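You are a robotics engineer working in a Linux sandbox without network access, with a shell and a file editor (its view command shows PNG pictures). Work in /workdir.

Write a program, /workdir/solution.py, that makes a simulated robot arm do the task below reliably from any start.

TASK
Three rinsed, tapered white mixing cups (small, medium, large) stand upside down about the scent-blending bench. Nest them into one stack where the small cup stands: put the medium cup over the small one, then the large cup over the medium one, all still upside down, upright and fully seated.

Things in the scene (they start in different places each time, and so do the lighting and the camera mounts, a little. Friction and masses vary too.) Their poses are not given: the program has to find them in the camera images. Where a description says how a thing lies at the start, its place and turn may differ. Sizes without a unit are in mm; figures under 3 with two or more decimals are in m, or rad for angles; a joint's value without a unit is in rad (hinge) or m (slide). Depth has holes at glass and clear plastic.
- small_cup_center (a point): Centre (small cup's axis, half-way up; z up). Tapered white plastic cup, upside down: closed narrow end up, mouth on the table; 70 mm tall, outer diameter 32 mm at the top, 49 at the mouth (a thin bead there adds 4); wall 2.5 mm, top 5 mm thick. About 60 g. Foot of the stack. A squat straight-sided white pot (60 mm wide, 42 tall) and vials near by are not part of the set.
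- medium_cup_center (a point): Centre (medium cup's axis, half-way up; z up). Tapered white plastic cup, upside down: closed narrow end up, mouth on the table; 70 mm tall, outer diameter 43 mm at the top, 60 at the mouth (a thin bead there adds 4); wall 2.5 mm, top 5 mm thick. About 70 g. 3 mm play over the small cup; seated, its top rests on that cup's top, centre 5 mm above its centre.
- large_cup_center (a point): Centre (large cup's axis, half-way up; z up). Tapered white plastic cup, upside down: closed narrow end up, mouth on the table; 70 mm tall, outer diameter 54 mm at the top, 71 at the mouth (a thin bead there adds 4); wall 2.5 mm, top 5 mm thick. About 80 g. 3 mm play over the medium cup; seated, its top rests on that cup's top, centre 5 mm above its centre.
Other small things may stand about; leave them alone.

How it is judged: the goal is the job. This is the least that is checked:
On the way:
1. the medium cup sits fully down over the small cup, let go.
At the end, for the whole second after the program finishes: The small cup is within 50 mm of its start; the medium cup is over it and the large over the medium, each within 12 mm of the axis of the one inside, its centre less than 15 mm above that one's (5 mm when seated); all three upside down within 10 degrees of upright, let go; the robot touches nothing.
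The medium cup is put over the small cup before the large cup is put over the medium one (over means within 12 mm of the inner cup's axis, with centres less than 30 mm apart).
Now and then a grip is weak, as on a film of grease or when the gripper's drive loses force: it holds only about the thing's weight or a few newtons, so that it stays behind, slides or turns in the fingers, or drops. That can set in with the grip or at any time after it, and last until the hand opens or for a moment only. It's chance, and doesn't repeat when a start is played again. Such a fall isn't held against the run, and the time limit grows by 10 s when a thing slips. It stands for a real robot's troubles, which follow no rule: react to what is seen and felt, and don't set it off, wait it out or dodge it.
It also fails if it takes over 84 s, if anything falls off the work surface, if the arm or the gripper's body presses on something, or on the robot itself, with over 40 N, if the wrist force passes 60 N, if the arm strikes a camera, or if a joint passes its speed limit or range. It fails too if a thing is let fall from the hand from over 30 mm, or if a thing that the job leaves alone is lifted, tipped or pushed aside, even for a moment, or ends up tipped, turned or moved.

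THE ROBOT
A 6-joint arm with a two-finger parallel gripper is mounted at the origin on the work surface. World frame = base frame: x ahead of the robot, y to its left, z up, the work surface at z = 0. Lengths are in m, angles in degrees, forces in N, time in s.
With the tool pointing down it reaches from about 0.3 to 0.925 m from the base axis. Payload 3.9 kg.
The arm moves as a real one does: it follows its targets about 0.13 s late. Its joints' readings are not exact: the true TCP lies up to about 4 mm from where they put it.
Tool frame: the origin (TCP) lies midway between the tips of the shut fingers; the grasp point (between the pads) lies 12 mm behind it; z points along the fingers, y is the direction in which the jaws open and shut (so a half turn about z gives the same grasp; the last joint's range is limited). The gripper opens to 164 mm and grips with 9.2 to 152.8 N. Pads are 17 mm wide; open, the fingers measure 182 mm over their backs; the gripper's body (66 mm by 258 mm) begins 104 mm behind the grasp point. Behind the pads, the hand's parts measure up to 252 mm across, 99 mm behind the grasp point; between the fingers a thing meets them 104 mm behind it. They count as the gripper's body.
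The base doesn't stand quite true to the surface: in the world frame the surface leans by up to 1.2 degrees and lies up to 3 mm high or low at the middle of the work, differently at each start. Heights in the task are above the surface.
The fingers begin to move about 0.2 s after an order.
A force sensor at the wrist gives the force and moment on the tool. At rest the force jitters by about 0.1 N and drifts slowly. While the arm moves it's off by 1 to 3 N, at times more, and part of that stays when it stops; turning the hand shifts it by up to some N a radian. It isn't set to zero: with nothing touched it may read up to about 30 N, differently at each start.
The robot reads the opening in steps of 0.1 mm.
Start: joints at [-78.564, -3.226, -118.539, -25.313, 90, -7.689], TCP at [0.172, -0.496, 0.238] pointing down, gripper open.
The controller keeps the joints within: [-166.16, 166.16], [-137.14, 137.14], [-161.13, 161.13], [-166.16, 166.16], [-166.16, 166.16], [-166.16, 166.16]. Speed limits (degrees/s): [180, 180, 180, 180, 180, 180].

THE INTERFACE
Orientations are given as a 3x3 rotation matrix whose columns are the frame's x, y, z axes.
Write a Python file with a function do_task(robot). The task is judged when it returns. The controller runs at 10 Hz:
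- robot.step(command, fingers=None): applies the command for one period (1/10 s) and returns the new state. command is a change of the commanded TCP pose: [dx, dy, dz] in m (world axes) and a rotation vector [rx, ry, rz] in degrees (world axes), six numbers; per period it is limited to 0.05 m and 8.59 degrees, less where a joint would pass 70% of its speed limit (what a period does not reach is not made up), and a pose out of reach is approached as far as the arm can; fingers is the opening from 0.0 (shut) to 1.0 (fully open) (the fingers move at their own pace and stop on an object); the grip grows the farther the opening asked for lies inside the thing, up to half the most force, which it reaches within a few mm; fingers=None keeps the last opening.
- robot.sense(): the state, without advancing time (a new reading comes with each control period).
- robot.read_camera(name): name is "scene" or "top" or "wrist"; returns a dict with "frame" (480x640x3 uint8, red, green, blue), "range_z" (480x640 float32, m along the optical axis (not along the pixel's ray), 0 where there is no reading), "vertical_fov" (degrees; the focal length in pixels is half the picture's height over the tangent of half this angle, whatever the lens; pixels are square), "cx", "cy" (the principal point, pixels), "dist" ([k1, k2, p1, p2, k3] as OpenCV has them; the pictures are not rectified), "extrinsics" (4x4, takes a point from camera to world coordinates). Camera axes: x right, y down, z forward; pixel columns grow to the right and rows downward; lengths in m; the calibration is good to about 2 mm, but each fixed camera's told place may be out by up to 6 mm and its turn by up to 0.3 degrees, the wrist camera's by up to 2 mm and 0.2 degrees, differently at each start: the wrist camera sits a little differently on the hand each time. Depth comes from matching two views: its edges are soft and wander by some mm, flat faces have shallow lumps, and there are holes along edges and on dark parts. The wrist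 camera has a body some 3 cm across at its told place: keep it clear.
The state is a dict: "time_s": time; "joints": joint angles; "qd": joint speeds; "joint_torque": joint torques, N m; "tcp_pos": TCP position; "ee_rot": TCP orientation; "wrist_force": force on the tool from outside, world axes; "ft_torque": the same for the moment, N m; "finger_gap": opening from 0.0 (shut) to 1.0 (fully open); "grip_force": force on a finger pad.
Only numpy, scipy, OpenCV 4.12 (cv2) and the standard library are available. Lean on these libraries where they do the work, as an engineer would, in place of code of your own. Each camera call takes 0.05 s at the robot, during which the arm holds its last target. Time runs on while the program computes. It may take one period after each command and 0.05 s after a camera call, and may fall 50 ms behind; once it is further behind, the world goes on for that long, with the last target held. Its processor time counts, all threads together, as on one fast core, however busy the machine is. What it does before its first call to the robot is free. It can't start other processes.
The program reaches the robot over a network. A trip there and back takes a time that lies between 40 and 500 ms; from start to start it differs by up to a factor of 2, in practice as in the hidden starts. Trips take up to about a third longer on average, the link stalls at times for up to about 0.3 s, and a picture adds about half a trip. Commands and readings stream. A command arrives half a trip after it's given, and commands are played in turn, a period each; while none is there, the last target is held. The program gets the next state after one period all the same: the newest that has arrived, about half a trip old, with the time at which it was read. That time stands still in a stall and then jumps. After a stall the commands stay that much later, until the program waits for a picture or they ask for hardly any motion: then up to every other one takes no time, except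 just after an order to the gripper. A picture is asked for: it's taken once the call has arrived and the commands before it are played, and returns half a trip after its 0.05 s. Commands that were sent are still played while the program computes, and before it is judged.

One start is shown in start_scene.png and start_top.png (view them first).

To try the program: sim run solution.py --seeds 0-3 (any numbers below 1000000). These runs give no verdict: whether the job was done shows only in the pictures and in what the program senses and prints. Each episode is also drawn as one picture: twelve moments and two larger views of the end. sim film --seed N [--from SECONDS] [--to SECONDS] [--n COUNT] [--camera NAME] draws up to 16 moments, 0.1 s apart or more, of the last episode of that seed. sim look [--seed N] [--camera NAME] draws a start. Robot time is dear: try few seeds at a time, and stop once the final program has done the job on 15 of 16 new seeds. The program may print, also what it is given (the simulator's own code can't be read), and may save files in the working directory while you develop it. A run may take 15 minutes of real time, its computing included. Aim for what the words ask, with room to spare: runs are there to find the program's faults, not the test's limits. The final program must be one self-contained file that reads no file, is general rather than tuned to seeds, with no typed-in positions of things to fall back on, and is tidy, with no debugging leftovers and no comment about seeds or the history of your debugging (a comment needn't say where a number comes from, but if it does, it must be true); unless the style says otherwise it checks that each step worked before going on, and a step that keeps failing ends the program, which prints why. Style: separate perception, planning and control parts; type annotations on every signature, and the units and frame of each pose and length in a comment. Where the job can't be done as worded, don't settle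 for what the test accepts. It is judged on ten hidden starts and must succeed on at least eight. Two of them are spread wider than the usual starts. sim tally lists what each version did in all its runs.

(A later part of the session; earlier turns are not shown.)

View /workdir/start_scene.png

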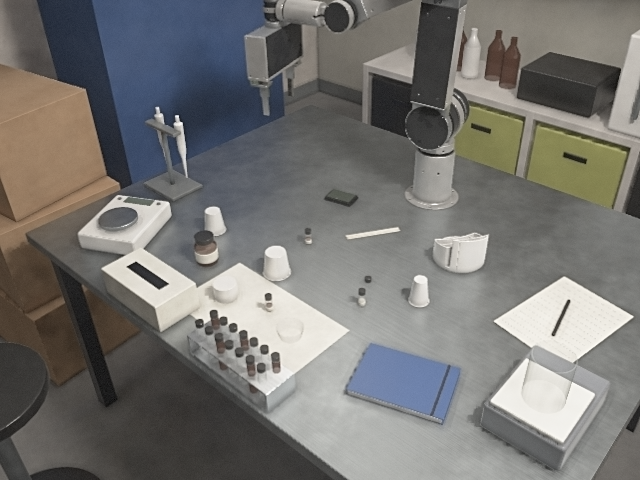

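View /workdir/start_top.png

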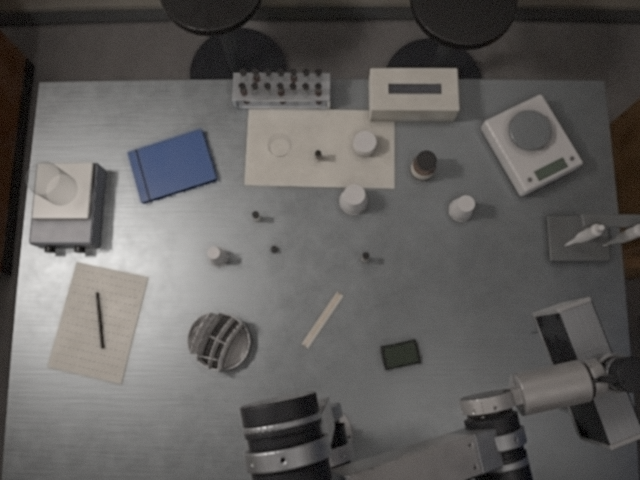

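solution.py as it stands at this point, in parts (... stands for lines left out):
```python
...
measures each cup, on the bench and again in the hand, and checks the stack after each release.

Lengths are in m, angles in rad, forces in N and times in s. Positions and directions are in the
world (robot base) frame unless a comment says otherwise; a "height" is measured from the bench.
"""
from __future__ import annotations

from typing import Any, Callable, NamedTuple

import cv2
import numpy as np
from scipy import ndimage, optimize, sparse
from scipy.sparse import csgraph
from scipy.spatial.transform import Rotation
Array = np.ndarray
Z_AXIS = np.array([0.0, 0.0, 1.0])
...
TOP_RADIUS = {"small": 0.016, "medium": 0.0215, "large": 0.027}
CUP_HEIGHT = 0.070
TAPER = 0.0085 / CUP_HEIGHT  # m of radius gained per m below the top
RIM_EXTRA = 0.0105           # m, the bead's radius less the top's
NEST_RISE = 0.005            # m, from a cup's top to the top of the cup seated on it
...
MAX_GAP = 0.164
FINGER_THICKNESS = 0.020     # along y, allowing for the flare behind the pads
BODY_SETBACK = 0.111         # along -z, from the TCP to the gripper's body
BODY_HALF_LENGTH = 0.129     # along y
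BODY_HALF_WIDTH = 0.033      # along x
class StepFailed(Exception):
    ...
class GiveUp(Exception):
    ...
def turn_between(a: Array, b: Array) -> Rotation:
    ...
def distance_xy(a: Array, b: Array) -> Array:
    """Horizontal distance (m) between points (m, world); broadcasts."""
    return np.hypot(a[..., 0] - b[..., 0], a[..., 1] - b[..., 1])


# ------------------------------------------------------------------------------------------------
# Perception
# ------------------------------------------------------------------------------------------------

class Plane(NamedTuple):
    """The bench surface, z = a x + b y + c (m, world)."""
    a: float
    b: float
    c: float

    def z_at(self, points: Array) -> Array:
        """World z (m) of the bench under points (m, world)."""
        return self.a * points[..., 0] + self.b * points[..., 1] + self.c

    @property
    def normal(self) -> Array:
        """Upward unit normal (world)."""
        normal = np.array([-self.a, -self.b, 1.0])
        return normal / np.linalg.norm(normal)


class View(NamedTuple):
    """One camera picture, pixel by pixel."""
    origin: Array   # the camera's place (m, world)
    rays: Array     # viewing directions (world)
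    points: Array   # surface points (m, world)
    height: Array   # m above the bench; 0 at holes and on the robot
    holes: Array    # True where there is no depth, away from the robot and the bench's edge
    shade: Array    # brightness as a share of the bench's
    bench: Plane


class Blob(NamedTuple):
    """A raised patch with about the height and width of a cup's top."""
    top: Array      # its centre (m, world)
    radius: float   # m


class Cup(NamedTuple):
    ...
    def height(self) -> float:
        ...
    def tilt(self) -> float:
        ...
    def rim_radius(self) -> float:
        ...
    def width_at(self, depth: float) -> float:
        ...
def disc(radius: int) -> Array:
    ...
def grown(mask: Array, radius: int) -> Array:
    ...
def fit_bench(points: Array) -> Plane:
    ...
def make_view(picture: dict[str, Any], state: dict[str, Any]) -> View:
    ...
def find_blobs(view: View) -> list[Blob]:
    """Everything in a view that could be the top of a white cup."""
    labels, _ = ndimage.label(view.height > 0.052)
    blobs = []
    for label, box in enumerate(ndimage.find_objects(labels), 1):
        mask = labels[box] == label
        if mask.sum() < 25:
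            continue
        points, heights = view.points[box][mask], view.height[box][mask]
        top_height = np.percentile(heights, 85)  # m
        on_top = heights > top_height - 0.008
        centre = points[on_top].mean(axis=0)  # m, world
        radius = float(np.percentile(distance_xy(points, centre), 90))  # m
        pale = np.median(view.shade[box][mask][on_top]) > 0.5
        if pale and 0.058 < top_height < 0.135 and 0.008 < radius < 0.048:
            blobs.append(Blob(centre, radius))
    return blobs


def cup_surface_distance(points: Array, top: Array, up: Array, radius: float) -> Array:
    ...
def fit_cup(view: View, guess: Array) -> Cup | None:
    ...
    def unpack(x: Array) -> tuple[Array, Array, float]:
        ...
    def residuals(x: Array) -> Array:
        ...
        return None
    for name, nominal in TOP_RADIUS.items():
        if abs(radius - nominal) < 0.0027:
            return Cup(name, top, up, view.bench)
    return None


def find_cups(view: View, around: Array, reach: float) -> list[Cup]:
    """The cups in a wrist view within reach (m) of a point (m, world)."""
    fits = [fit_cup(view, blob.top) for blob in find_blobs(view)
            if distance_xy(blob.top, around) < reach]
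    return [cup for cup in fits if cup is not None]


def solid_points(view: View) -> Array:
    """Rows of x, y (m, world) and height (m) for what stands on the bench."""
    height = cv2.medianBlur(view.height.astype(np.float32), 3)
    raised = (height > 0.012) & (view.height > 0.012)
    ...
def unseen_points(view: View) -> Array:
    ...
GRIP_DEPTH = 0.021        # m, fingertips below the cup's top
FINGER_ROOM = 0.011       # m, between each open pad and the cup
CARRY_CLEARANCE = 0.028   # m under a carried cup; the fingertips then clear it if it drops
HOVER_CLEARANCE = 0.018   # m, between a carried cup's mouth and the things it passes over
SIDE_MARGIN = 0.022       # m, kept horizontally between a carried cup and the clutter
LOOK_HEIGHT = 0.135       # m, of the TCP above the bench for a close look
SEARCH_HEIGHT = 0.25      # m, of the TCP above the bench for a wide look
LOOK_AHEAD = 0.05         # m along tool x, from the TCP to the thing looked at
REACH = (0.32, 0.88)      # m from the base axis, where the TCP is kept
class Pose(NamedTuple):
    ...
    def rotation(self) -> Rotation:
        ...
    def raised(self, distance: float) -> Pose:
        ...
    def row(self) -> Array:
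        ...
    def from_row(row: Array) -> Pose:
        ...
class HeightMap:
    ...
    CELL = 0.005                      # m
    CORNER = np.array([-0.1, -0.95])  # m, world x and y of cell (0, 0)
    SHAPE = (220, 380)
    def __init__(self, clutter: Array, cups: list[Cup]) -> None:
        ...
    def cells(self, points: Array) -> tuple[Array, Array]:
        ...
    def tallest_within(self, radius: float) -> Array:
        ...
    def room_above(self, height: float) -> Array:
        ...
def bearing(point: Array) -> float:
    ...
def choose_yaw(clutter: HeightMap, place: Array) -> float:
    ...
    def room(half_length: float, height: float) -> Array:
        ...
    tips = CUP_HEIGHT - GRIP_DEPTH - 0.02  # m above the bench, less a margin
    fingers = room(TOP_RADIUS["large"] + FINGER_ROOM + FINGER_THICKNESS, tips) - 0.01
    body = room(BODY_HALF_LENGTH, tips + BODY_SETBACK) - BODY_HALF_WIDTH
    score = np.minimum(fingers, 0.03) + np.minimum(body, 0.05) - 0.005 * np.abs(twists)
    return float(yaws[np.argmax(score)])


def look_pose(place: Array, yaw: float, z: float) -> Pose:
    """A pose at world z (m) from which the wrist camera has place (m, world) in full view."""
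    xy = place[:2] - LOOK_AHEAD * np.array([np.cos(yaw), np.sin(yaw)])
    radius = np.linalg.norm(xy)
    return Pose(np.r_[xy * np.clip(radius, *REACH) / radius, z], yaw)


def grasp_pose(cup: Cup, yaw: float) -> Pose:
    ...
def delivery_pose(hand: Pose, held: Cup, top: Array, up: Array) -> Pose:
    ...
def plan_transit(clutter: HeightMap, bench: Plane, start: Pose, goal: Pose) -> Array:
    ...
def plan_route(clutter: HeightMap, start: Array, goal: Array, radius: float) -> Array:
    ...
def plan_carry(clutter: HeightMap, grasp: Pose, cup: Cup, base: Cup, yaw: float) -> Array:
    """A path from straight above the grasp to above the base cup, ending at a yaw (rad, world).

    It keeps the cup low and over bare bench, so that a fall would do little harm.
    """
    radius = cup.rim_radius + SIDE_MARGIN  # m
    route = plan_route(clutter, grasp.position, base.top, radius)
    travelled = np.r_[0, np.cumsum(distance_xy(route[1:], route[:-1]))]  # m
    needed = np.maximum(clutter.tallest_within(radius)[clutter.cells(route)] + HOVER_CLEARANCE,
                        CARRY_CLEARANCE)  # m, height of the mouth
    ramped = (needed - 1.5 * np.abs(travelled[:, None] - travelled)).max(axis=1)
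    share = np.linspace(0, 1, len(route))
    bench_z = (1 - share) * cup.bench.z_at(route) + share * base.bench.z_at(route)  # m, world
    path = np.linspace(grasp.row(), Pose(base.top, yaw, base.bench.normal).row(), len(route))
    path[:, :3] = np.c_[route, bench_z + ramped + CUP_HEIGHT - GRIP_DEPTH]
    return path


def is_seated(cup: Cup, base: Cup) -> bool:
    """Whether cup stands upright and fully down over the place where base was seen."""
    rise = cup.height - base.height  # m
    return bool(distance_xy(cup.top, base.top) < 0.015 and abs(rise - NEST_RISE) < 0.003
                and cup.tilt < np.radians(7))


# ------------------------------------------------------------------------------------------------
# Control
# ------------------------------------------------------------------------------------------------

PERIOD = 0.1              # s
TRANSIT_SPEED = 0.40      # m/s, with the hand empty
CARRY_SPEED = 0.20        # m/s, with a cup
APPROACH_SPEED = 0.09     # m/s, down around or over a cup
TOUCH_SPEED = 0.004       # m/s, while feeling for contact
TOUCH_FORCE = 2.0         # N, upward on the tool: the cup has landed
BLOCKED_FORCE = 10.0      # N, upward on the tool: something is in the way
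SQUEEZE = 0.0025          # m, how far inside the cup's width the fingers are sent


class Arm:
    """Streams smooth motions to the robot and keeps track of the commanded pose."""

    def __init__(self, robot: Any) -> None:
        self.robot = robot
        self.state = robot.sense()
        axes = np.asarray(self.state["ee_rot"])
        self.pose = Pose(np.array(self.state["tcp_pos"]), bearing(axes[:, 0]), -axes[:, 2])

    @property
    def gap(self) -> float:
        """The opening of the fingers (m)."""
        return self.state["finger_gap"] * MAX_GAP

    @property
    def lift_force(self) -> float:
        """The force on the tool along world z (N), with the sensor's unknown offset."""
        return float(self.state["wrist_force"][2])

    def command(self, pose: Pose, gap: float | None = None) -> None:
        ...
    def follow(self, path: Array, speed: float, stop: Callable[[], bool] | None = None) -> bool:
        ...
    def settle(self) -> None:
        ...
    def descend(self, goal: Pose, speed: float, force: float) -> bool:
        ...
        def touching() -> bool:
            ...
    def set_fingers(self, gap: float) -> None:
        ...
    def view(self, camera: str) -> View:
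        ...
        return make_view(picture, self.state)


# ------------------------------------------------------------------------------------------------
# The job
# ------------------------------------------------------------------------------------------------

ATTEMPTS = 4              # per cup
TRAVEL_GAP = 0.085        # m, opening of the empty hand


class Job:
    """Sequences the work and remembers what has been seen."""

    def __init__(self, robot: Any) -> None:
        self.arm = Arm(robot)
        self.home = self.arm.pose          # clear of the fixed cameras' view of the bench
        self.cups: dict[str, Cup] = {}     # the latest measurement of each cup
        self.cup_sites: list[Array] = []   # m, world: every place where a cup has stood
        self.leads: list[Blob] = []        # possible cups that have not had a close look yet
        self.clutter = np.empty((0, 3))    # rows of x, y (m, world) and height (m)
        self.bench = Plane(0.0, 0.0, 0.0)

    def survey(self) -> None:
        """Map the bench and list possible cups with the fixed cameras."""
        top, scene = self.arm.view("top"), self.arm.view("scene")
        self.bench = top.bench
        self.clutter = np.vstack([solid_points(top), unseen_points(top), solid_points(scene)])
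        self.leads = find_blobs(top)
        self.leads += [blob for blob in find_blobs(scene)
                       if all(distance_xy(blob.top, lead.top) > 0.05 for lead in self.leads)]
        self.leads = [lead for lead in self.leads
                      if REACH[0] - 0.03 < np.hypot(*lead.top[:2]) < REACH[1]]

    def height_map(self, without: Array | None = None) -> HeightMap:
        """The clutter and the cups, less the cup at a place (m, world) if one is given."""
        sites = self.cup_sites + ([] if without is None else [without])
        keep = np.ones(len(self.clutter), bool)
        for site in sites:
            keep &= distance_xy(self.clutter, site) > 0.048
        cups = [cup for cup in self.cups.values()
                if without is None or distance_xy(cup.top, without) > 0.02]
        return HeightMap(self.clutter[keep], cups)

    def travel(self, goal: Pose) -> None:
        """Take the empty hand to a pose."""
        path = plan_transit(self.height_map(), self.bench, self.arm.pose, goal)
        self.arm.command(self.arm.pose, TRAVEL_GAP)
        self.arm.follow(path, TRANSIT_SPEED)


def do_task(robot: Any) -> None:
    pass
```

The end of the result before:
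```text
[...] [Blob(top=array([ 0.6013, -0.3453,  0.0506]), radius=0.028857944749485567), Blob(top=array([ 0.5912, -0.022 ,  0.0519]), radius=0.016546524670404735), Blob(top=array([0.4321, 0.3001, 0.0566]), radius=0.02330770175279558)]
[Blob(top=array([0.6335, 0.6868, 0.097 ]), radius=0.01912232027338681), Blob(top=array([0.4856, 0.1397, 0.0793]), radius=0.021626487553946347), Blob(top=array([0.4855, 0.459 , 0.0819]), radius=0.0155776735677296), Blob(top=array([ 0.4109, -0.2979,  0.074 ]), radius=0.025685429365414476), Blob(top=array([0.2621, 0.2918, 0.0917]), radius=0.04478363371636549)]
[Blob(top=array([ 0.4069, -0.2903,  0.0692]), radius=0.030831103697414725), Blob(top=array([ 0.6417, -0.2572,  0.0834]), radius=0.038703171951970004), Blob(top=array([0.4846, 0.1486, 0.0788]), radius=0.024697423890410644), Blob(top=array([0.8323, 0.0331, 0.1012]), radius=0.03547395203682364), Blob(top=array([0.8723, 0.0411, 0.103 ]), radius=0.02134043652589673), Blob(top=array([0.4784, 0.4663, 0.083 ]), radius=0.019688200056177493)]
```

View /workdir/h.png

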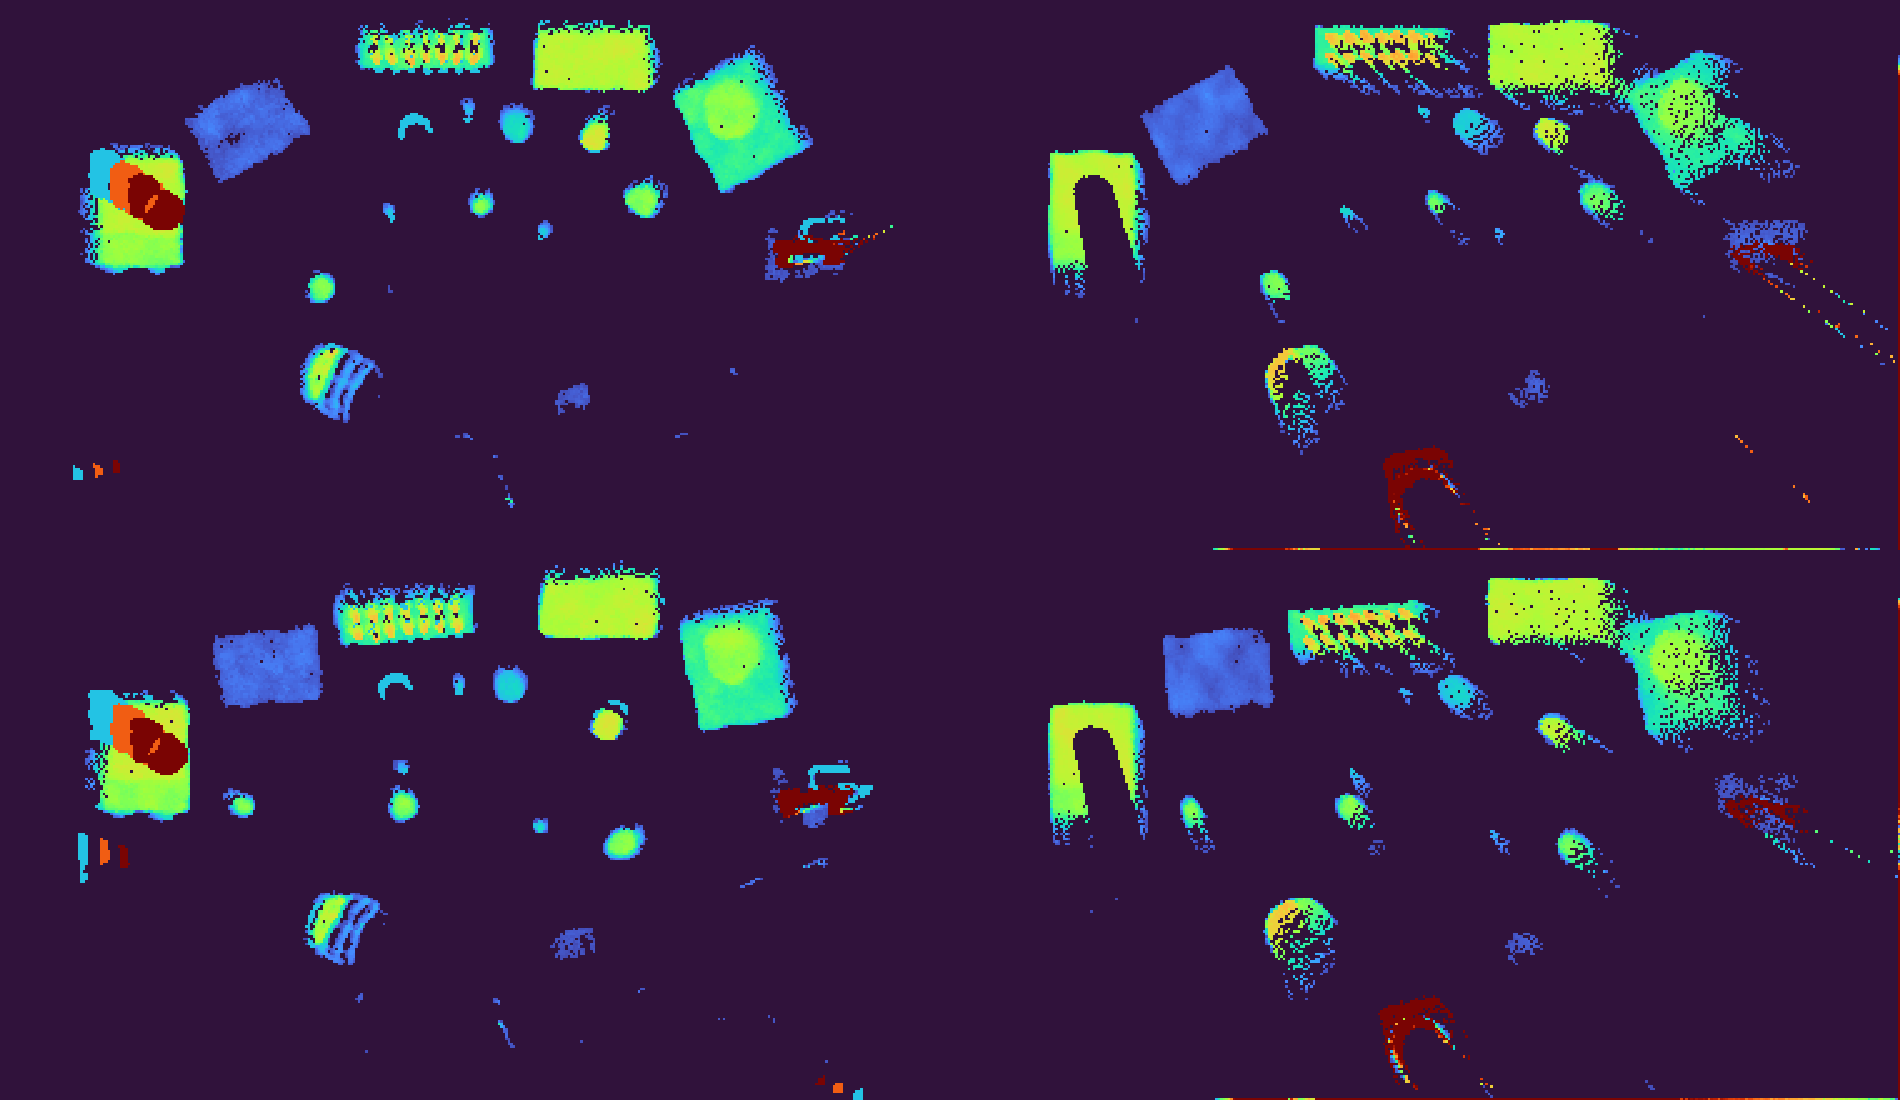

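```bash
cd /workdir; cat > ed.py <<'E'
s=open('solution.py').read()
def rep(a,b):
    global s
    assert s.count(a)==1,a
    s=s.replace(a,b)
rep('''    radius: float   # m

''','''    radius: float   # m
    height: float   # m

''')
rep('''        if pale and 0.058 < top_height < 0.135 and 0.008 < radius < 0.048:
            blobs.append(Blob(centre, radius))
''','''        if not (pale and 0.058 < top_height < 0.135 and 0.008 < radius < 0.048):
            continue
        ring = np.abs(distance_xy(view.points[::3, ::3], centre) - 0.06) < 0.01
        if np.sum(view.height[::3, ::3][ring] > 0.025) < 0.35 * ring.sum():  # it stands free
            blobs.append(Blob(centre, radius, float(top_height)))
''')
rep('''    share = np.linspace(0, 1, len(route))
    bench_z = (1 - share) * cup.bench.z_at(route) + share * base.bench.z_at(route)  # m, world
''','''    bench_z = np.linspace(cup.bench.z_at(cup.top), base.bench.z_at(base.top), len(route))  # m
''')
rep("rise = cup.height - base.height  # m","rise = cup.top[2] - base.top[2]  # m")
s=s[:s.index('ATTEMPTS = 4')]+'''ATTEMPTS = 4              # per cup
TRAVEL_GAP = 0.085        # m, opening of the empty hand


class Job:
    """Sequences the work and remembers what has been seen."""

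    def __init__(self, robot: Any) -> None:
        self.arm = Arm(robot)
        self.home = self.arm.pose             # clear of the fixed cameras' view of the bench
        self.cups: dict[str, Cup] = {}        # the latest measurement of each standing cup
        self.expected: dict[str, Array] = {}  # m, world: where each cup was last seen or felt
        self.cup_sites: list[Array] = []      # m, world: every place where a cup has stood
        self.leads: list[Blob] = []           # possible cups that have not had a close look yet
        self.clutter = np.empty((0, 3))       # rows of x, y (m, world) and height (m)
        self.bench = Plane(0.0, 0.0, 0.0)

    def run(self) -> None:
        """Build the stack."""
        self.survey()
        stack = self.locate("small")
        for name in ("medium", "large"):
            stack = self.nest(name, stack)

    def survey(self) -> None:
        """Map the bench and list possible cups with the fixed cameras."""
        top, scene = self.arm.view("top"), self.arm.view("scene")
        self.bench = top.bench
        self.clutter = np.vstack([solid_points(top), unseen_points(top)])
        leads = find_blobs(top)
        leads += [blob for blob in find_blobs(scene)
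                  if all(distance_xy(blob.top, lead.top) > 0.05 for lead in leads)]
        self.leads = [lead for lead in leads
                      if REACH[0] - 0.03 < np.hypot(*lead.top[:2]) < REACH[1]]

    def height_map(self, without: Array | None = None) -> HeightMap:
        """The clutter and the cups, less the cup at a place (m, world) if one is given."""
        sites = self.cup_sites + ([] if without is None else [without])
        keep = np.ones(len(self.clutter), bool)
        for site in sites:
            keep &= distance_xy(self.clutter, site) > 0.048
        cups = [cup for cup in self.cups.values()
                if without is None or distance_xy(cup.top, without) > 0.03]
        return HeightMap(self.clutter[keep], cups)

    def travel(self, goal: Pose) -> None:
        """Take the empty hand to a pose."""
        path = plan_transit(self.height_map(), self.bench, self.arm.pose, goal)
        self.arm.command(self.arm.pose, TRAVEL_GAP)
        self.arm.follow(path, TRANSIT_SPEED)

    def remember(self, cup: Cup) -> None:
        """Record a standing cup."""
        self.cups[cup.name] = cup
        self.expected[cup.name] = cup.top
        self.cup_sites.append(cup.top)
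        self.leads = [lead for lead in self.leads if distance_xy(lead.top, cup.top) > 0.04]

    def look(self, name: str, place: Array, height: float) -> Cup | None:
        """Look for a cup around a place (m, world) with the TCP at a height (m)."""
        yaw = choose_yaw(self.height_map(without=place), place)
        self.travel(look_pose(self.height_map(), self.bench, place, yaw, height))
        view = self.arm.view("wrist")
        solids = solid_points(view)
        self.clutter = np.vstack([self.clutter, solids[distance_xy(solids, place) < 0.11][::5]])
        cups = find_cups(view, place, reach=height)
        for cup in cups.values():
            self.remember(cup)
        return cups.get(name)

    def places_to_look(self, name: str) -> Iterator[tuple[Array, float]]:
        """Places (m, world) and viewing heights (m) for finding a cup, the likeliest first."""
        if name in self.expected:
            yield self.expected[name], LOOK_HEIGHT
            yield self.expected[name], SEARCH_HEIGHT
            self.travel(self.home)
            self.survey()
        for _ in range(4):
            self.leads.sort(key=lambda lead: abs(lead.radius - TOP_RADIUS[name])
                            + max(abs(lead.height - CUP_HEIGHT) - 0.005, 0))
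            if self.leads:
                yield self.leads.pop(0).top, LOOK_HEIGHT

    def locate(self, name: str) -> Cup:
        """Find a cup and measure it from close by, leaving the hand turned for grasping it."""
        for place, height in self.places_to_look(name):
            cup = self.look(name, place, height)
            if cup is not None and (height > LOOK_HEIGHT or distance_xy(cup.top, place) > 0.03):
                cup = self.look(name, cup.top, LOOK_HEIGHT)
            if cup is not None:
                return cup
        raise GiveUp(f"the {name} cup is not standing anywhere in sight")

    def nest(self, name: str, base: Cup) -> Cup:
        """Put a cup over the base cup, trying until it is seen seated; returns it as seen then."""
        cup = self.locate(name)
        base_in_doubt = False
        for _ in range(ATTEMPTS):
            try:
                self.pick(cup)
                self.carry(cup, base)
                if base_in_doubt:
                    base = self.recheck(base)
                self.seat(name, base)
                problem = "it is not seated"
            except StepFailed as failure:
                problem = str(failure)
            self.let_go(cup)
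            cup = self.locate(name)
            if is_seated(cup, base):
                print(f"The {name} cup is seated, {1000 * distance_xy(cup.top, base.top):.1f} mm "
                      f"off axis and {1000 * (cup.top[2] - base.top[2]):.1f} mm higher.")
                return cup
            print(f"An attempt with the {name} cup failed: {problem}.")
            base_in_doubt = base_in_doubt or distance_xy(cup.top, base.top) < 0.12
        raise GiveUp(f"the {name} cup was not seated in {ATTEMPTS} attempts")

    def pick(self, cup: Cup) -> None:
        """Grip a cup and check the grip's width and force."""
        grasp = grasp_pose(cup, self.arm.pose.yaw)
        width = cup.width_at(GRIP_DEPTH)  # m
        self.arm.command(self.arm.pose, width + 2 * FINGER_ROOM)
        self.arm.follow(grasp.raised(GRIP_DEPTH + 0.02).row(), CARRY_SPEED)
        if not self.arm.descend(grasp, APPROACH_SPEED, BLOCKED_FORCE):
            raise StepFailed("the fingers met something on the way down")
        self.arm.set_fingers(width - SQUEEZE)
        if abs(self.arm.gap - width) > 0.005 or self.arm.grip < FIRM_GRIP:
            raise StepFailed(f"poor grip ({self.arm.grip:.1f} N at {1000 * self.arm.gap:.1f} mm)")

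    def carry(self, cup: Cup, base: Cup) -> None:
        """Bring the gripped cup above the base cup; if it starts to slip, set it down."""
        arm = self.arm
        del self.cups[cup.name]
        clutter = self.height_map()
        room = clutter.room_above(0.0)  # m
        yaw = choose_yaw(self.height_map(without=base.top), base.top)
        path = plan_carry(clutter, arm.pose, cup, base, yaw)

        def must_stop() -> bool:
            if arm.grip < EMPTY_GRIP:
                return True
            self.expected[cup.name] = np.array(arm.state["tcp_pos"])
            bare_bench = room[clutter.cells(arm.pose.position)] > cup.rim_radius + SIDE_MARGIN
            return bool(arm.grip < FIRM_GRIP and bare_bench)

        if arm.follow(path[0], APPROACH_SPEED, must_stop):
            if arm.follow(path, CARRY_SPEED, must_stop):
                return
        held = self.held_cup(cup.name)
        if room[clutter.cells(held.top)] > held.rim_radius:
            on_bench = np.r_[held.top[:2], held.bench.z_at(held.top) + CUP_HEIGHT]  # m, world
            self.lower(held, on_bench, held.bench.normal)
            raise StepFailed("the grip weakened, so the cup was set down")
        nearest = np.argmin(distance_xy(path, arm.pose.position))
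        arm.follow(path[nearest:], CARRY_SPEED)

    def held_cup(self, name: str) -> Cup:
        """Measure how the cup sits between the fingers."""
        view = self.arm.view("wrist")
        hand = self.arm.pose
        cup = fit_cup(view, hand.raised(GRIP_DEPTH).position)
        if cup is None or cup.name != name or (cup.top - hand.position) @ hand.up < 0.002:
            raise StepFailed("the cup slipped out of the fingers")
        return cup

    def recheck(self, base: Cup) -> Cup:
        """Measure the base cup again, drawing the held cup out of the line of sight."""
        hover = self.arm.pose
        aside = hover.position - 0.07 * hover.rotation.as_matrix()[:, 0]  # m, world
        self.arm.follow(hover._replace(position=aside).raised(0.01).row(), CARRY_SPEED)
        base = find_cups(self.arm.view("wrist"), base.top, reach=0.06).get(base.name, base)
        self.remember(base)
        self.arm.follow(hover.row(), CARRY_SPEED)
        return base

    def seat(self, name: str, base: Cup) -> None:
        """Lower the held cup over the base cup."""
        self.lower(self.held_cup(name), base.top + NEST_RISE * base.up, base.bench.normal)

    def lower(self, held: Cup, top: Array, up: Array) -> None:
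        """Lower the held cup along up (world) until it lands, its top near top (m, world)."""
        arm = self.arm
        goal = delivery_pose(arm.pose, held, top, up)

        def above_goal(distance: float) -> Pose:
            """The goal, raised by a distance (m)."""
            return goal._replace(position=goal.position + distance * up)

        self.expected[held.name] = top
        arm.follow(above_goal(max(held.top[2] - top[2], 0.002)).row(), APPROACH_SPEED)
        if not arm.descend(above_goal(0.002), APPROACH_SPEED, BLOCKED_FORCE):
            raise StepFailed("the cup met something on the way down")
        arm.descend(above_goal(-0.002), TOUCH_SPEED, TOUCH_FORCE)

    def let_go(self, cup: Cup) -> None:
        """Open the fingers and draw them up off the cup."""
        self.arm.set_fingers(cup.width_at(GRIP_DEPTH) + 2 * FINGER_ROOM)
        self.arm.follow(self.arm.pose.raised(GRIP_DEPTH + 0.025).row(), CARRY_SPEED)


def do_task(robot: Any) -> None:
    """Entry point: nest the cups, or say why that could not be done."""
    try:
        Job(robot).run()
    except (GiveUp, StepFailed) as reason:
        print(f"Stopped: {reason}.")
'''
rep("Any, Callable, NamedTuple","Any, Callable, Iterator, NamedTuple")
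rep('''-> list[Cup]:
    """The cups in a wrist view within reach (m) of a point (m, world)."""
    fits = [fit_cup(view, blob.top) for blob in find_blobs(view)
            if distance_xy(blob.top, around) < reach]
    return [cup for cup in fits if cup is not None]
''','''-> dict[str, Cup]:
    """The nearest cup of each size in a wrist view within reach (m) of a point (m, world)."""
    blobs = sorted(find_blobs(view), key=lambda blob: -distance_xy(blob.top, around))
    fits = [fit_cup(view, blob.top) for blob in blobs if distance_xy(blob.top, around) < reach]
    return {cup.name: cup for cup in fits if cup is not None}
''')
rep('''def look_pose(place: Array, yaw: float, z: float) -> Pose:
    """A pose at world z (m) from which the wrist camera has place (m, world) in full view."""
''','''def look_pose(clutter: HeightMap, bench: Plane, place: Array, yaw: float, height: float) -> Pose:
    """A pose of a yaw (rad, world) and least height (m) with place (m, world) in full view."""
''')
rep('''    return Pose(np.r_[xy * np.clip(radius, *REACH) / radius, z], yaw)
''','''    xy *= np.clip(radius, *REACH) / radius
    height = max(height, clutter.tallest_within(0.08)[clutter.cells(xy)] + 0.04)
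    return Pose(np.r_[xy, bench.z_at(xy) + height], yaw)
''')
rep('''are sent
''','''are sent
FIRM_GRIP = 12.0          # N on a pad; with less, the cup is slipping or about to
EMPTY_GRIP = 0.05         # N on a pad; with less, the fingers hold nothing
''')
rep('''    @property
    def lift_force''','''    @property
    def grip(self) -> float:
        """The force on a finger pad (N)."""
        return float(self.state["grip_force"])

    @property
    def lift_force''')
open('solution.py','w').write(s)
E
python3 ed.py
cat > rec_tail.py <<'E'

# ---- development recorder
import pickle as _p, time as _t
_do=do_task
class _R:
    def __init__(s,r): s.r=r;s.S=[];s.P=[];s.ev=[]
    def sense(s): return s.r.sense()
    def step(s,c,f=None):
        x=s.r.step(c,f);s.S.append((x,np.array(c),f));return x
    def read_camera(s,n):
        c=s.r.read_camera(n);s.P.append(('',n,c,s.r.sense()));return c
def do_task(robot):
    R=_R(robot)
    for n in ('look','pick','carry','held_cup','lower','let_go','recheck','stand_up'):
        if not hasattr(Job,n): continue
        def w(f,n):
            def g(*a,**k):
                R.ev.append('%s@%.1f'%(n,robot.sense()['time_s']));return f(*a,**k)
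            return g
        setattr(Job,n,w(getattr(Job,n),n))
    try:_do(R)
    finally:
        fn='data/run_%d.pkl'%int(_t.time()*1000);print(' '.join(R.ev),fn)
        _p.dump((R.P,R.S),open(fn,'wb'))
E
cat solution.py rec_tail.py > dev.py; sim run dev.py --seeds 0-2
```

```text
seed 0: ran (34.58 s, 0.82 s of it while the program computed)
  peaks (forces smoothed over 0.04 s; joint_speed as a share of its limit): {'wrist_N': 7.18, 'joint_speed': 0.25}
  printed:
    The medium cup is seated, 1.0 mm off axis and 4.9 mm higher.
    The large cup is seated, 0.8 mm off axis and 5.0 mm higher.
    look@0.7 look@4.6 pick@6.4 carry@8.7 held_cup@11.3 lower@11.8 let_go@14.4 look@15.4 look@16.7 pick@19.7 carry@22.0 held_cup@27.2 lower@28.0 let_go@30.7 look@31.8 data/run_1799215776046.pkl
seed 1: ran (34.83 s, 0.9 s of it while the program computed)
  peaks (forces smoothed over 0.04 s; joint_speed as a share of its limit): {'wrist_N': 5.07, 'joint_speed': 0.23}
  printed:
    The medium cup is seated, 2.2 mm off axis and 4.9 mm higher.
    An attempt with the large cup failed: the cup slipped out of the fingers.
    The large cup is seated, 0.5 mm off axis and 5.1 mm higher.
    look@0.6 look@3.3 pick@5.2 carry@7.5 held_cup@10.7 lower@11.2 let_go@13.7 look@14.7 look@15.9 pick@17.7 carry@20.1 held_cup@20.6 let_go@21.1 look@22.1 pick@23.3 carry@25.6 held_cup@28.3 lower@28.8 let_go@31.3 look@32.3 data/run_1799215799045.pkl
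seed 2: ran (40.65 s, 1.02 s of it while the program computed)
  peaks (forces smoothed over 0.04 s; joint_speed as a share of its limit): {'wrist_N': 7.68, 'joint_speed': 0.22}
  printed:
    An attempt with the medium cup failed: the grip weakened, so the cup was set down.
    The medium cup is seated, 0.7 mm off axis and 4.9 mm higher.
    The large cup is seated, 0.8 mm off axis and 5.0 mm higher.
    look@0.7 look@2.8 pick@4.7 carry@7.0 held_cup@7.2 lower@7.9 let_go@9.8 look@10.8 pick@12.0 carry@14.3 held_cup@17.8 lower@18.3 let_go@21.1 look@22.2 look@23.6 pick@26.3 carry@28.6 held_cup@33.3 lower@34.0 let_go@36.8 look@37.9 data/run_1799215802865.pkl
seed 0 drawn, picture: /workdir/pics/film_6_0.png
seed 1 drawn, picture: /workdir/pics/film_6_1.png
seed 2 drawn, picture: /workdir/pics/film_6_2.png
3 run
```

View /workdir/pics/film_6_2.png

```bash
cd /workdir; cat > tr.py <<'E'
import pickle,sys,numpy as np
P,S=pickle.load(open(sys.argv[1],'rb'))
for s,c,f in S:
    if float(sys.argv[2])<=s['time_s']<=float(sys.argv[3]):print('%.2f'%s['time_s'],(s['tcp_pos']*1e3).round(1),'gap %.1f g %.2f'%(s['finger_gap']*164,s['grip_force']),s['wrist_force'].round(1),(c[:3]*1e3).round(1),f and round(f*164,1))
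E
python3 tr.py data/run_1799215799045.pkl 19.3 21.3; echo; python3 tr.py data/run_1799215802865.pkl 6.3 10.2; echo;python3 tr.py data/run_1799215802865.pkl 19 21.6
```

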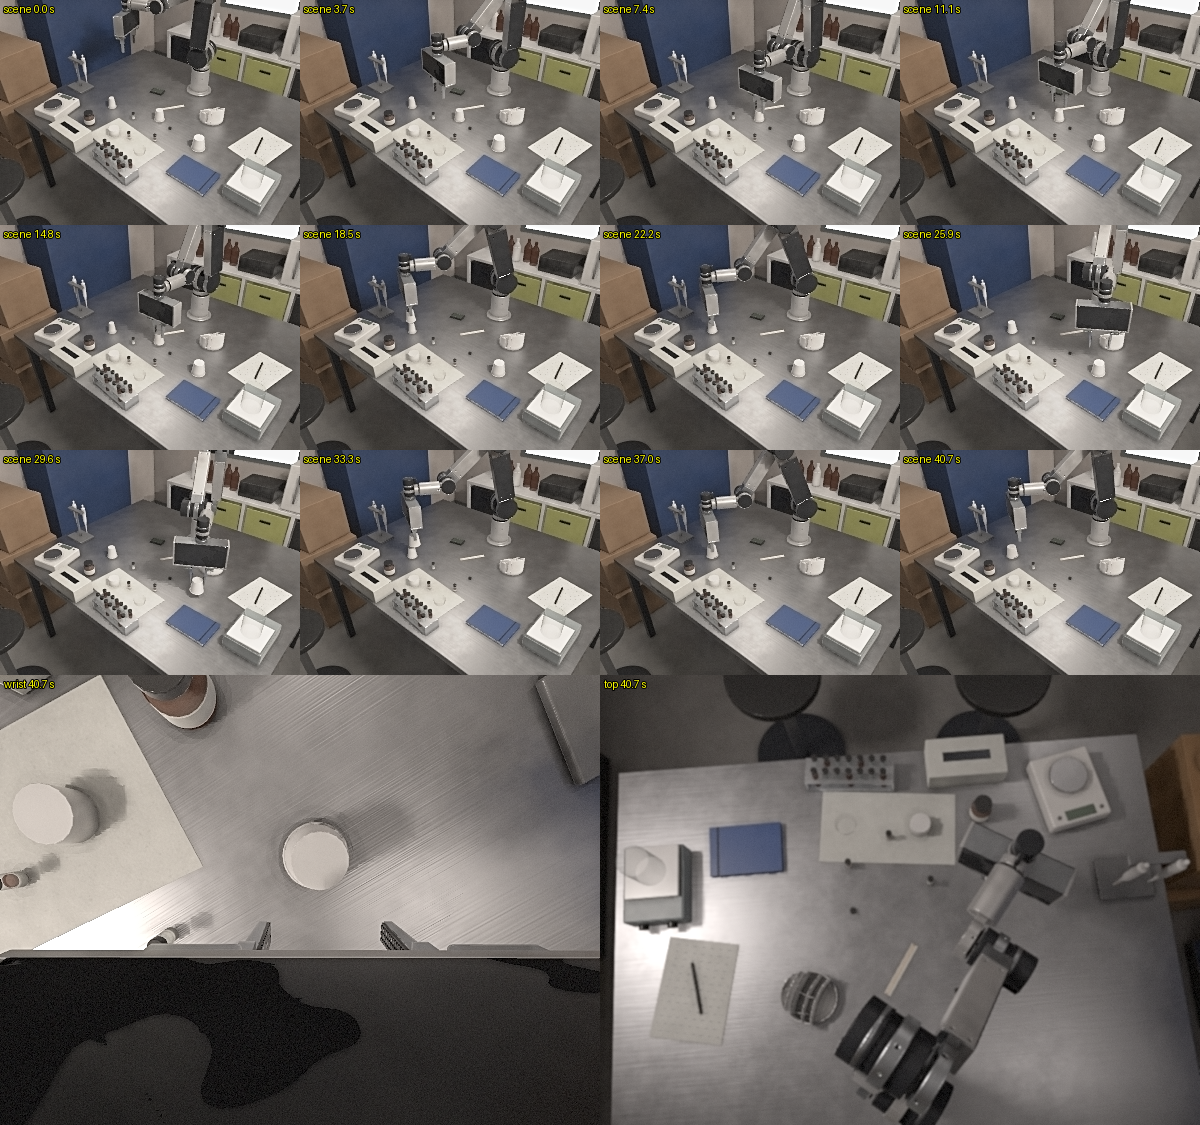

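```text
19.31 [ 603.8 -349.1   49.4] gap 81.1 g 0.00 [ 1.9 -3.3 -2.4] [0. 0. 0.] None
19.41 [ 604.  -349.2   49.3] gap 81.1 g 0.00 [ 1.9 -3.2 -2.1] [0. 0. 0.] 56.6
19.51 [ 604.  -349.2   49.3] gap 81.1 g 0.00 [ 1.9 -3.3 -2. ] [0. 0. 0.] 56.6
19.61 [ 603.9 -349.2   49.3] gap 77.9 g 0.00 [ 1.6 -3.3 -2. ] [0. 0. 0.] 56.6
19.71 [ 603.9 -349.2   49.2] gap 64.9 g 0.00 [ 1.6 -3.4 -1.9] [0. 0. 0.] 56.6
19.81 [ 603.9 -349.2   49.2] gap 57.8 g 20.55 [ 1.6 -3.5 -2.3] [0. 0. 0.] 56.6
19.91 [ 603.9 -349.2   49.1] gap 57.4 g 34.05 [ 1.6 -3.7 -2.2] [0. 0. 0.] 56.6
20.01 [ 604.1 -349.3   49.3] gap 57.1 g 17.55 [ 2.4 -3.8  1.2] [0. 0. 0.] 56.6
20.11 [ 604.1 -349.4   49.4] gap 57.0 g 19.55 [ 2.2 -4.   1.8] [0. 0. 0.] 56.6
20.21 [ 604.1 -349.4   49.4] gap 57.0 g 19.65 [ 2.2 -4.1  1.7] [0.  0.  2.7] None
20.31 [ 603.6 -349.    49.5] gap 57.0 g 17.86 [ 2.2 -3.6 -0.7] [0.  0.  5.4] None
20.41 [ 602.7 -348.4   52.1] gap 56.8 g 5.67 [ 1.5 -3.1 -2.4] [0. 0. 8.] None
20.51 [ 602.9 -348.5   58.6] gap 56.7 g 0.22 [ 1.8 -2.7 -2.2] [0. 0. 8.] None
20.61 [ 603.4 -348.9   67.1] gap 56.6 g 0.00 [ 1.1 -3.8 -2. ] [0.  0.  5.4] None
20.71 [ 603.7 -349.2   74.5] gap 56.6 g 0.00 [ 1.2 -3.  -0.8] [0. 0. 0.] None
20.81 [ 603.9 -349.4   78.1] gap 56.6 g 0.00 [ 1.5 -3.6 -1. ] [0. 0. 0.] None
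20.91 [ 603.6 -349.2   78.4] gap 56.6 g 0.00 [ 1.2 -3.4 -2.3] [0. 0. 0.] None
21.20 [ 603.7 -349.3   78.4] gap 56.6 g 0.00 [ 1.6 -3.1 -2.1] [0. 0. 0.] 81.1
21.30 [ 603.7 -349.3   78.4] gap 56.6 g 0.00 [ 1.4 -3.2 -2.1] [0. 0. 0.] 81.1

6.35 [435.7   5.2  50.6] gap 70.1 g 0.00 [ 0.2 -1.3 -6.4] [0. 0. 0.] 45.6
6.45 [435.7   5.2  50.5] gap 70.1 g 0.00 [ 0.1 -1.4 -6.3] [0. 0. 0.] 45.6
6.55 [435.6   5.2  50.5] gap 68.4 g 0.00 [ 0.1 -1.4 -6.5] [0. 0. 0.] 45.6
6.65 [435.6   5.2  50.4] gap 56.4 g 0.00 [-0.  -1.4 -6.5] [0. 0. 0.] 45.6
6.75 [435.5   5.3  50.4] gap 47.2 g 5.91 [ 0.1 -1.3 -6.7] [0. 0. 0.] 45.6
6.85 [435.5   5.3  50.3] gap 46.2 g 21.98 [ 0.2 -1.5 -6.6] [0. 0. 0.] 45.6
6.95 [435.6   5.3  50.4] gap 46.0 g 14.84 [-0.5 -1.1 -4.3] [0. 0. 0.] 45.6
7.05 [435.6   5.3  50.4] gap 45.9 g 15.62 [-0.7 -1.5 -3.8] [0.  0.  2.3] None
7.15 [435.3   5.3  50.7] gap 45.9 g 13.72 [ 0.8 -1.  -4.4] [0.  0.  4.6] None
7.25 [434.4   5.5  52.9] gap 45.8 g 7.86 [-1.  -1.4 -5.9] [0.  0.  6.9] None
7.35 [434.6   5.4  58. ] gap 45.7 g 1.38 [-0.7 -0.5 -6.7] [0. 0. 0.] None
7.45 [435.2   5.3  62.8] gap 45.6 g 0.14 [-0.3 -1.1 -5.5] [0. 0. 0.] None
7.55 [435.3   5.3  63.9] gap 45.6 g 0.02 [-0.5 -1.1 -6.2] [0. 0. 0.] None
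7.65 [435.3   5.3  64. ] gap 45.6 g 0.02 [-0.6 -1.2 -6.4] [0. 0. 0.] None
7.97 [435.4   5.3  64.1] gap 45.6 g 0.02 [-0.6 -1.1 -6.3] [-0.  -0.   0.5] None
8.07 [435.4   5.3  64.3] gap 45.6 g 0.01 [-0.6 -0.9 -6.1] [-0.  -0.   0.5] None
8.18 [435.4   5.3  64.8] gap 45.6 g 0.00 [-0.5 -1.2 -6.3] [-0.  -0.   0.5] None
8.28 [435.5   5.3  65.4] gap 45.6 g 0.00 [-0.6 -1.2 -6.3] [0. 0. 0.] None
8.38 [435.5   5.3  65.8] gap 45.6 g 0.00 [-0.5 -0.9 -6.4] [0. 0. 0.] None
8.47 [435.5   5.3  65.8] gap 45.6 g 0.00 [-0.2 -1.  -6.4] [0. 0. 0.] None
8.57 [435.5   5.3  65.8] gap 45.6 g 0.00 [-0.2 -1.  -6.6] [ 0.   0.  -0.1] None
8.68 [435.5   5.3  65.8] gap 45.6 g 0.00 [-0.2 -0.9 -6.3] [ 0.   0.  -0.2] None
8.78 [435.5   5.3  65.8] gap 45.6 g 0.00 [-0.2 -1.1 -6.3] [ 0.   0.  -0.4] None
8.88 [435.7   5.3  65.8] gap 45.6 g 0.00 [ 0.  -1.  -6.3] [ 0.   0.  -0.4] None
8.97 [436.    5.2  65.6] gap 45.6 g 0.00 [ 0.1 -1.  -6.3] [ 0.   0.  -0.4] None
9.07 [436.3   5.2  65.3] gap 45.6 g 0.00 [-0.2 -0.8 -6.1] [ 0.   0.  -0.4] None
9.18 [436.1   5.2  64.8] gap 45.6 g 0.01 [-0.2 -1.1 -6.4] [ 0.   0.  -0.4] None
9.28 [435.8   5.2  64.2] gap 45.6 g 0.03 [ 0.1 -1.2 -6.6] [ 0.   0.  -0.4] None
9.38 [435.7   5.3  63.7] gap 45.6 g 0.06 [-0.3 -0.9 -6.1] [ 0.   0.  -0.4] None
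9.47 [435.6   5.3  63.3] gap 45.6 g 0.09 [-0.2 -1.  -6. ] [ 0.   0.  -0.4] None
9.57 [435.6   5.3  62.9] gap 45.6 g 0.15 [-0.6 -1.2 -5.8] [ 0.   0.  -0.4] None
9.68 [435.6   5.3  62.5] gap 45.6 g 0.22 [-0.5 -0.6 -5.4] [ 0.   0.  -0.2] None
9.78 [435.6   5.3  62.2] gap 45.6 g 0.30 [-0.3 -0.8 -5.4] [ 0.   0.  -0.1] None
9.88 [435.6   5.3  62. ] gap 45.6 g 0.36 [-0.4 -0.8 -5.6] [0. 0. 0.] 70.1
9.97 [435.5   5.3  61.9] gap 45.6 g 0.39 [-0.2 -1.  -5.5] [0. 0. 0.] 70.1
10.07 [435.5   5.3  61.8] gap 47.3 g 0.00 [-0.4 -1.  -6.5] [0. 0. 0.] 70.1
10.18 [435.4   5.3  61.8] gap 59.4 g 0.00 [-0.3 -0.9 -6.4] [0. 0. 0.] 70.1

19.23 [ 524.2 -314.   109.1] gap 46.2 g 22.39 [-0.3 -1.2 -7.8] [ 0.   0.1 -9. ] None
19.33 [ 524.9 -314.4  104.5] gap 46.2 g 22.39 [ 0.1 -1.7 -6. ] [ 0.   0.1 -9. ] None
19.43 [ 524.8 -314.2   96.2] gap 46.2 g 22.39 [-0.1 -0.7 -7.3] [ 0.   0.1 -9. ] None
19.53 [ 524.7 -314.    87.1] gap 46.2 g 22.39 [-0.3 -1.4 -7.1] [ 0.   0.1 -9. ] None
19.63 [ 524.7 -313.9   78.1] gap 46.2 g 22.39 [-0.  -1.6 -7. ] [ 0.   0.1 -6. ] None
19.73 [ 524.8 -313.9   69.1] gap 46.2 g 22.39 [-0.  -1.6 -7. ] [ 0.  0. -3.] None
19.83 [ 524.7 -313.7   61.4] gap 46.2 g 22.39 [-0.1 -1.6 -7.7] [0. 0. 0.] None
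19.93 [ 524.6 -313.6   56.4] gap 46.2 g 22.39 [ 0.2 -1.3 -7.8] [0. 0. 0.] None
20.03 [ 524.7 -313.6   54.5] gap 46.2 g 22.39 [-0.2 -1.2 -7.3] [0. 0. 0.] None
20.13 [ 524.9 -313.7   54.4] gap 46.2 g 22.39 [-0.3 -1.2 -7.3] [ 0.   0.  -0.1] None
20.23 [ 524.9 -313.8   54.4] gap 46.2 g 22.39 [-0.3 -1.1 -7.3] [ 0.   0.  -0.2] None
20.33 [ 524.9 -313.8   54.3] gap 46.2 g 22.39 [-0.2 -1.4 -7.1] [ 0.   0.  -0.4] None
20.43 [ 524.9 -313.7   54.1] gap 46.2 g 22.39 [-0.3 -1.4 -7.1] [ 0.   0.  -0.4] None
20.53 [ 524.8 -313.7   53.8] gap 46.2 g 22.39 [-0.  -1.4 -7.4] [ 0.   0.  -0.4] None
20.63 [ 524.8 -313.7   53.4] gap 46.2 g 22.39 [-0.3 -1.1 -7. ] [ 0.   0.  -0.4] None
20.73 [ 524.8 -313.7   53. ] gap 46.2 g 22.39 [-0.4 -1.4 -7.4] [ 0.   0.  -0.4] None
20.83 [ 524.8 -313.7   52.6] gap 46.2 g 22.39 [-0.3 -1.4 -7.2] [ 0.   0.  -0.4] None
20.93 [ 524.8 -313.7   52.3] gap 46.2 g 22.39 [-0.  -1.1 -7. ] [ 0.   0.  -0.4] None
21.03 [ 525.  -313.8   52.1] gap 46.2 g 22.57 [-0.6 -0.5 -3.9] [ 0.   0.  -0.4] None
21.13 [ 525.2 -314.    52.1] gap 46.2 g 22.75 [-1.4 -0.1 -0.6] [0.  0.  1.7] None
21.23 [ 525.5 -314.2   52.1] gap 46.2 g 22.88 [-1.8  0.1  1.6] [0. 0. 0.] 70.1
21.33 [ 525.4 -314.1   52.1] gap 46.2 g 22.69 [-0.6 -0.8 -1.3] [0. 0. 0.] 70.1
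21.43 [ 525.  -313.8   52.1] gap 46.2 g 22.60 [ 0.6 -1.6 -3.4] [0. 0. 0.] 70.1
21.53 [ 524.7 -313.6   52. ] gap 49.4 g 0.00 [-0.1 -1.2 -6.3] [0. 0. 0.] 70.1
```

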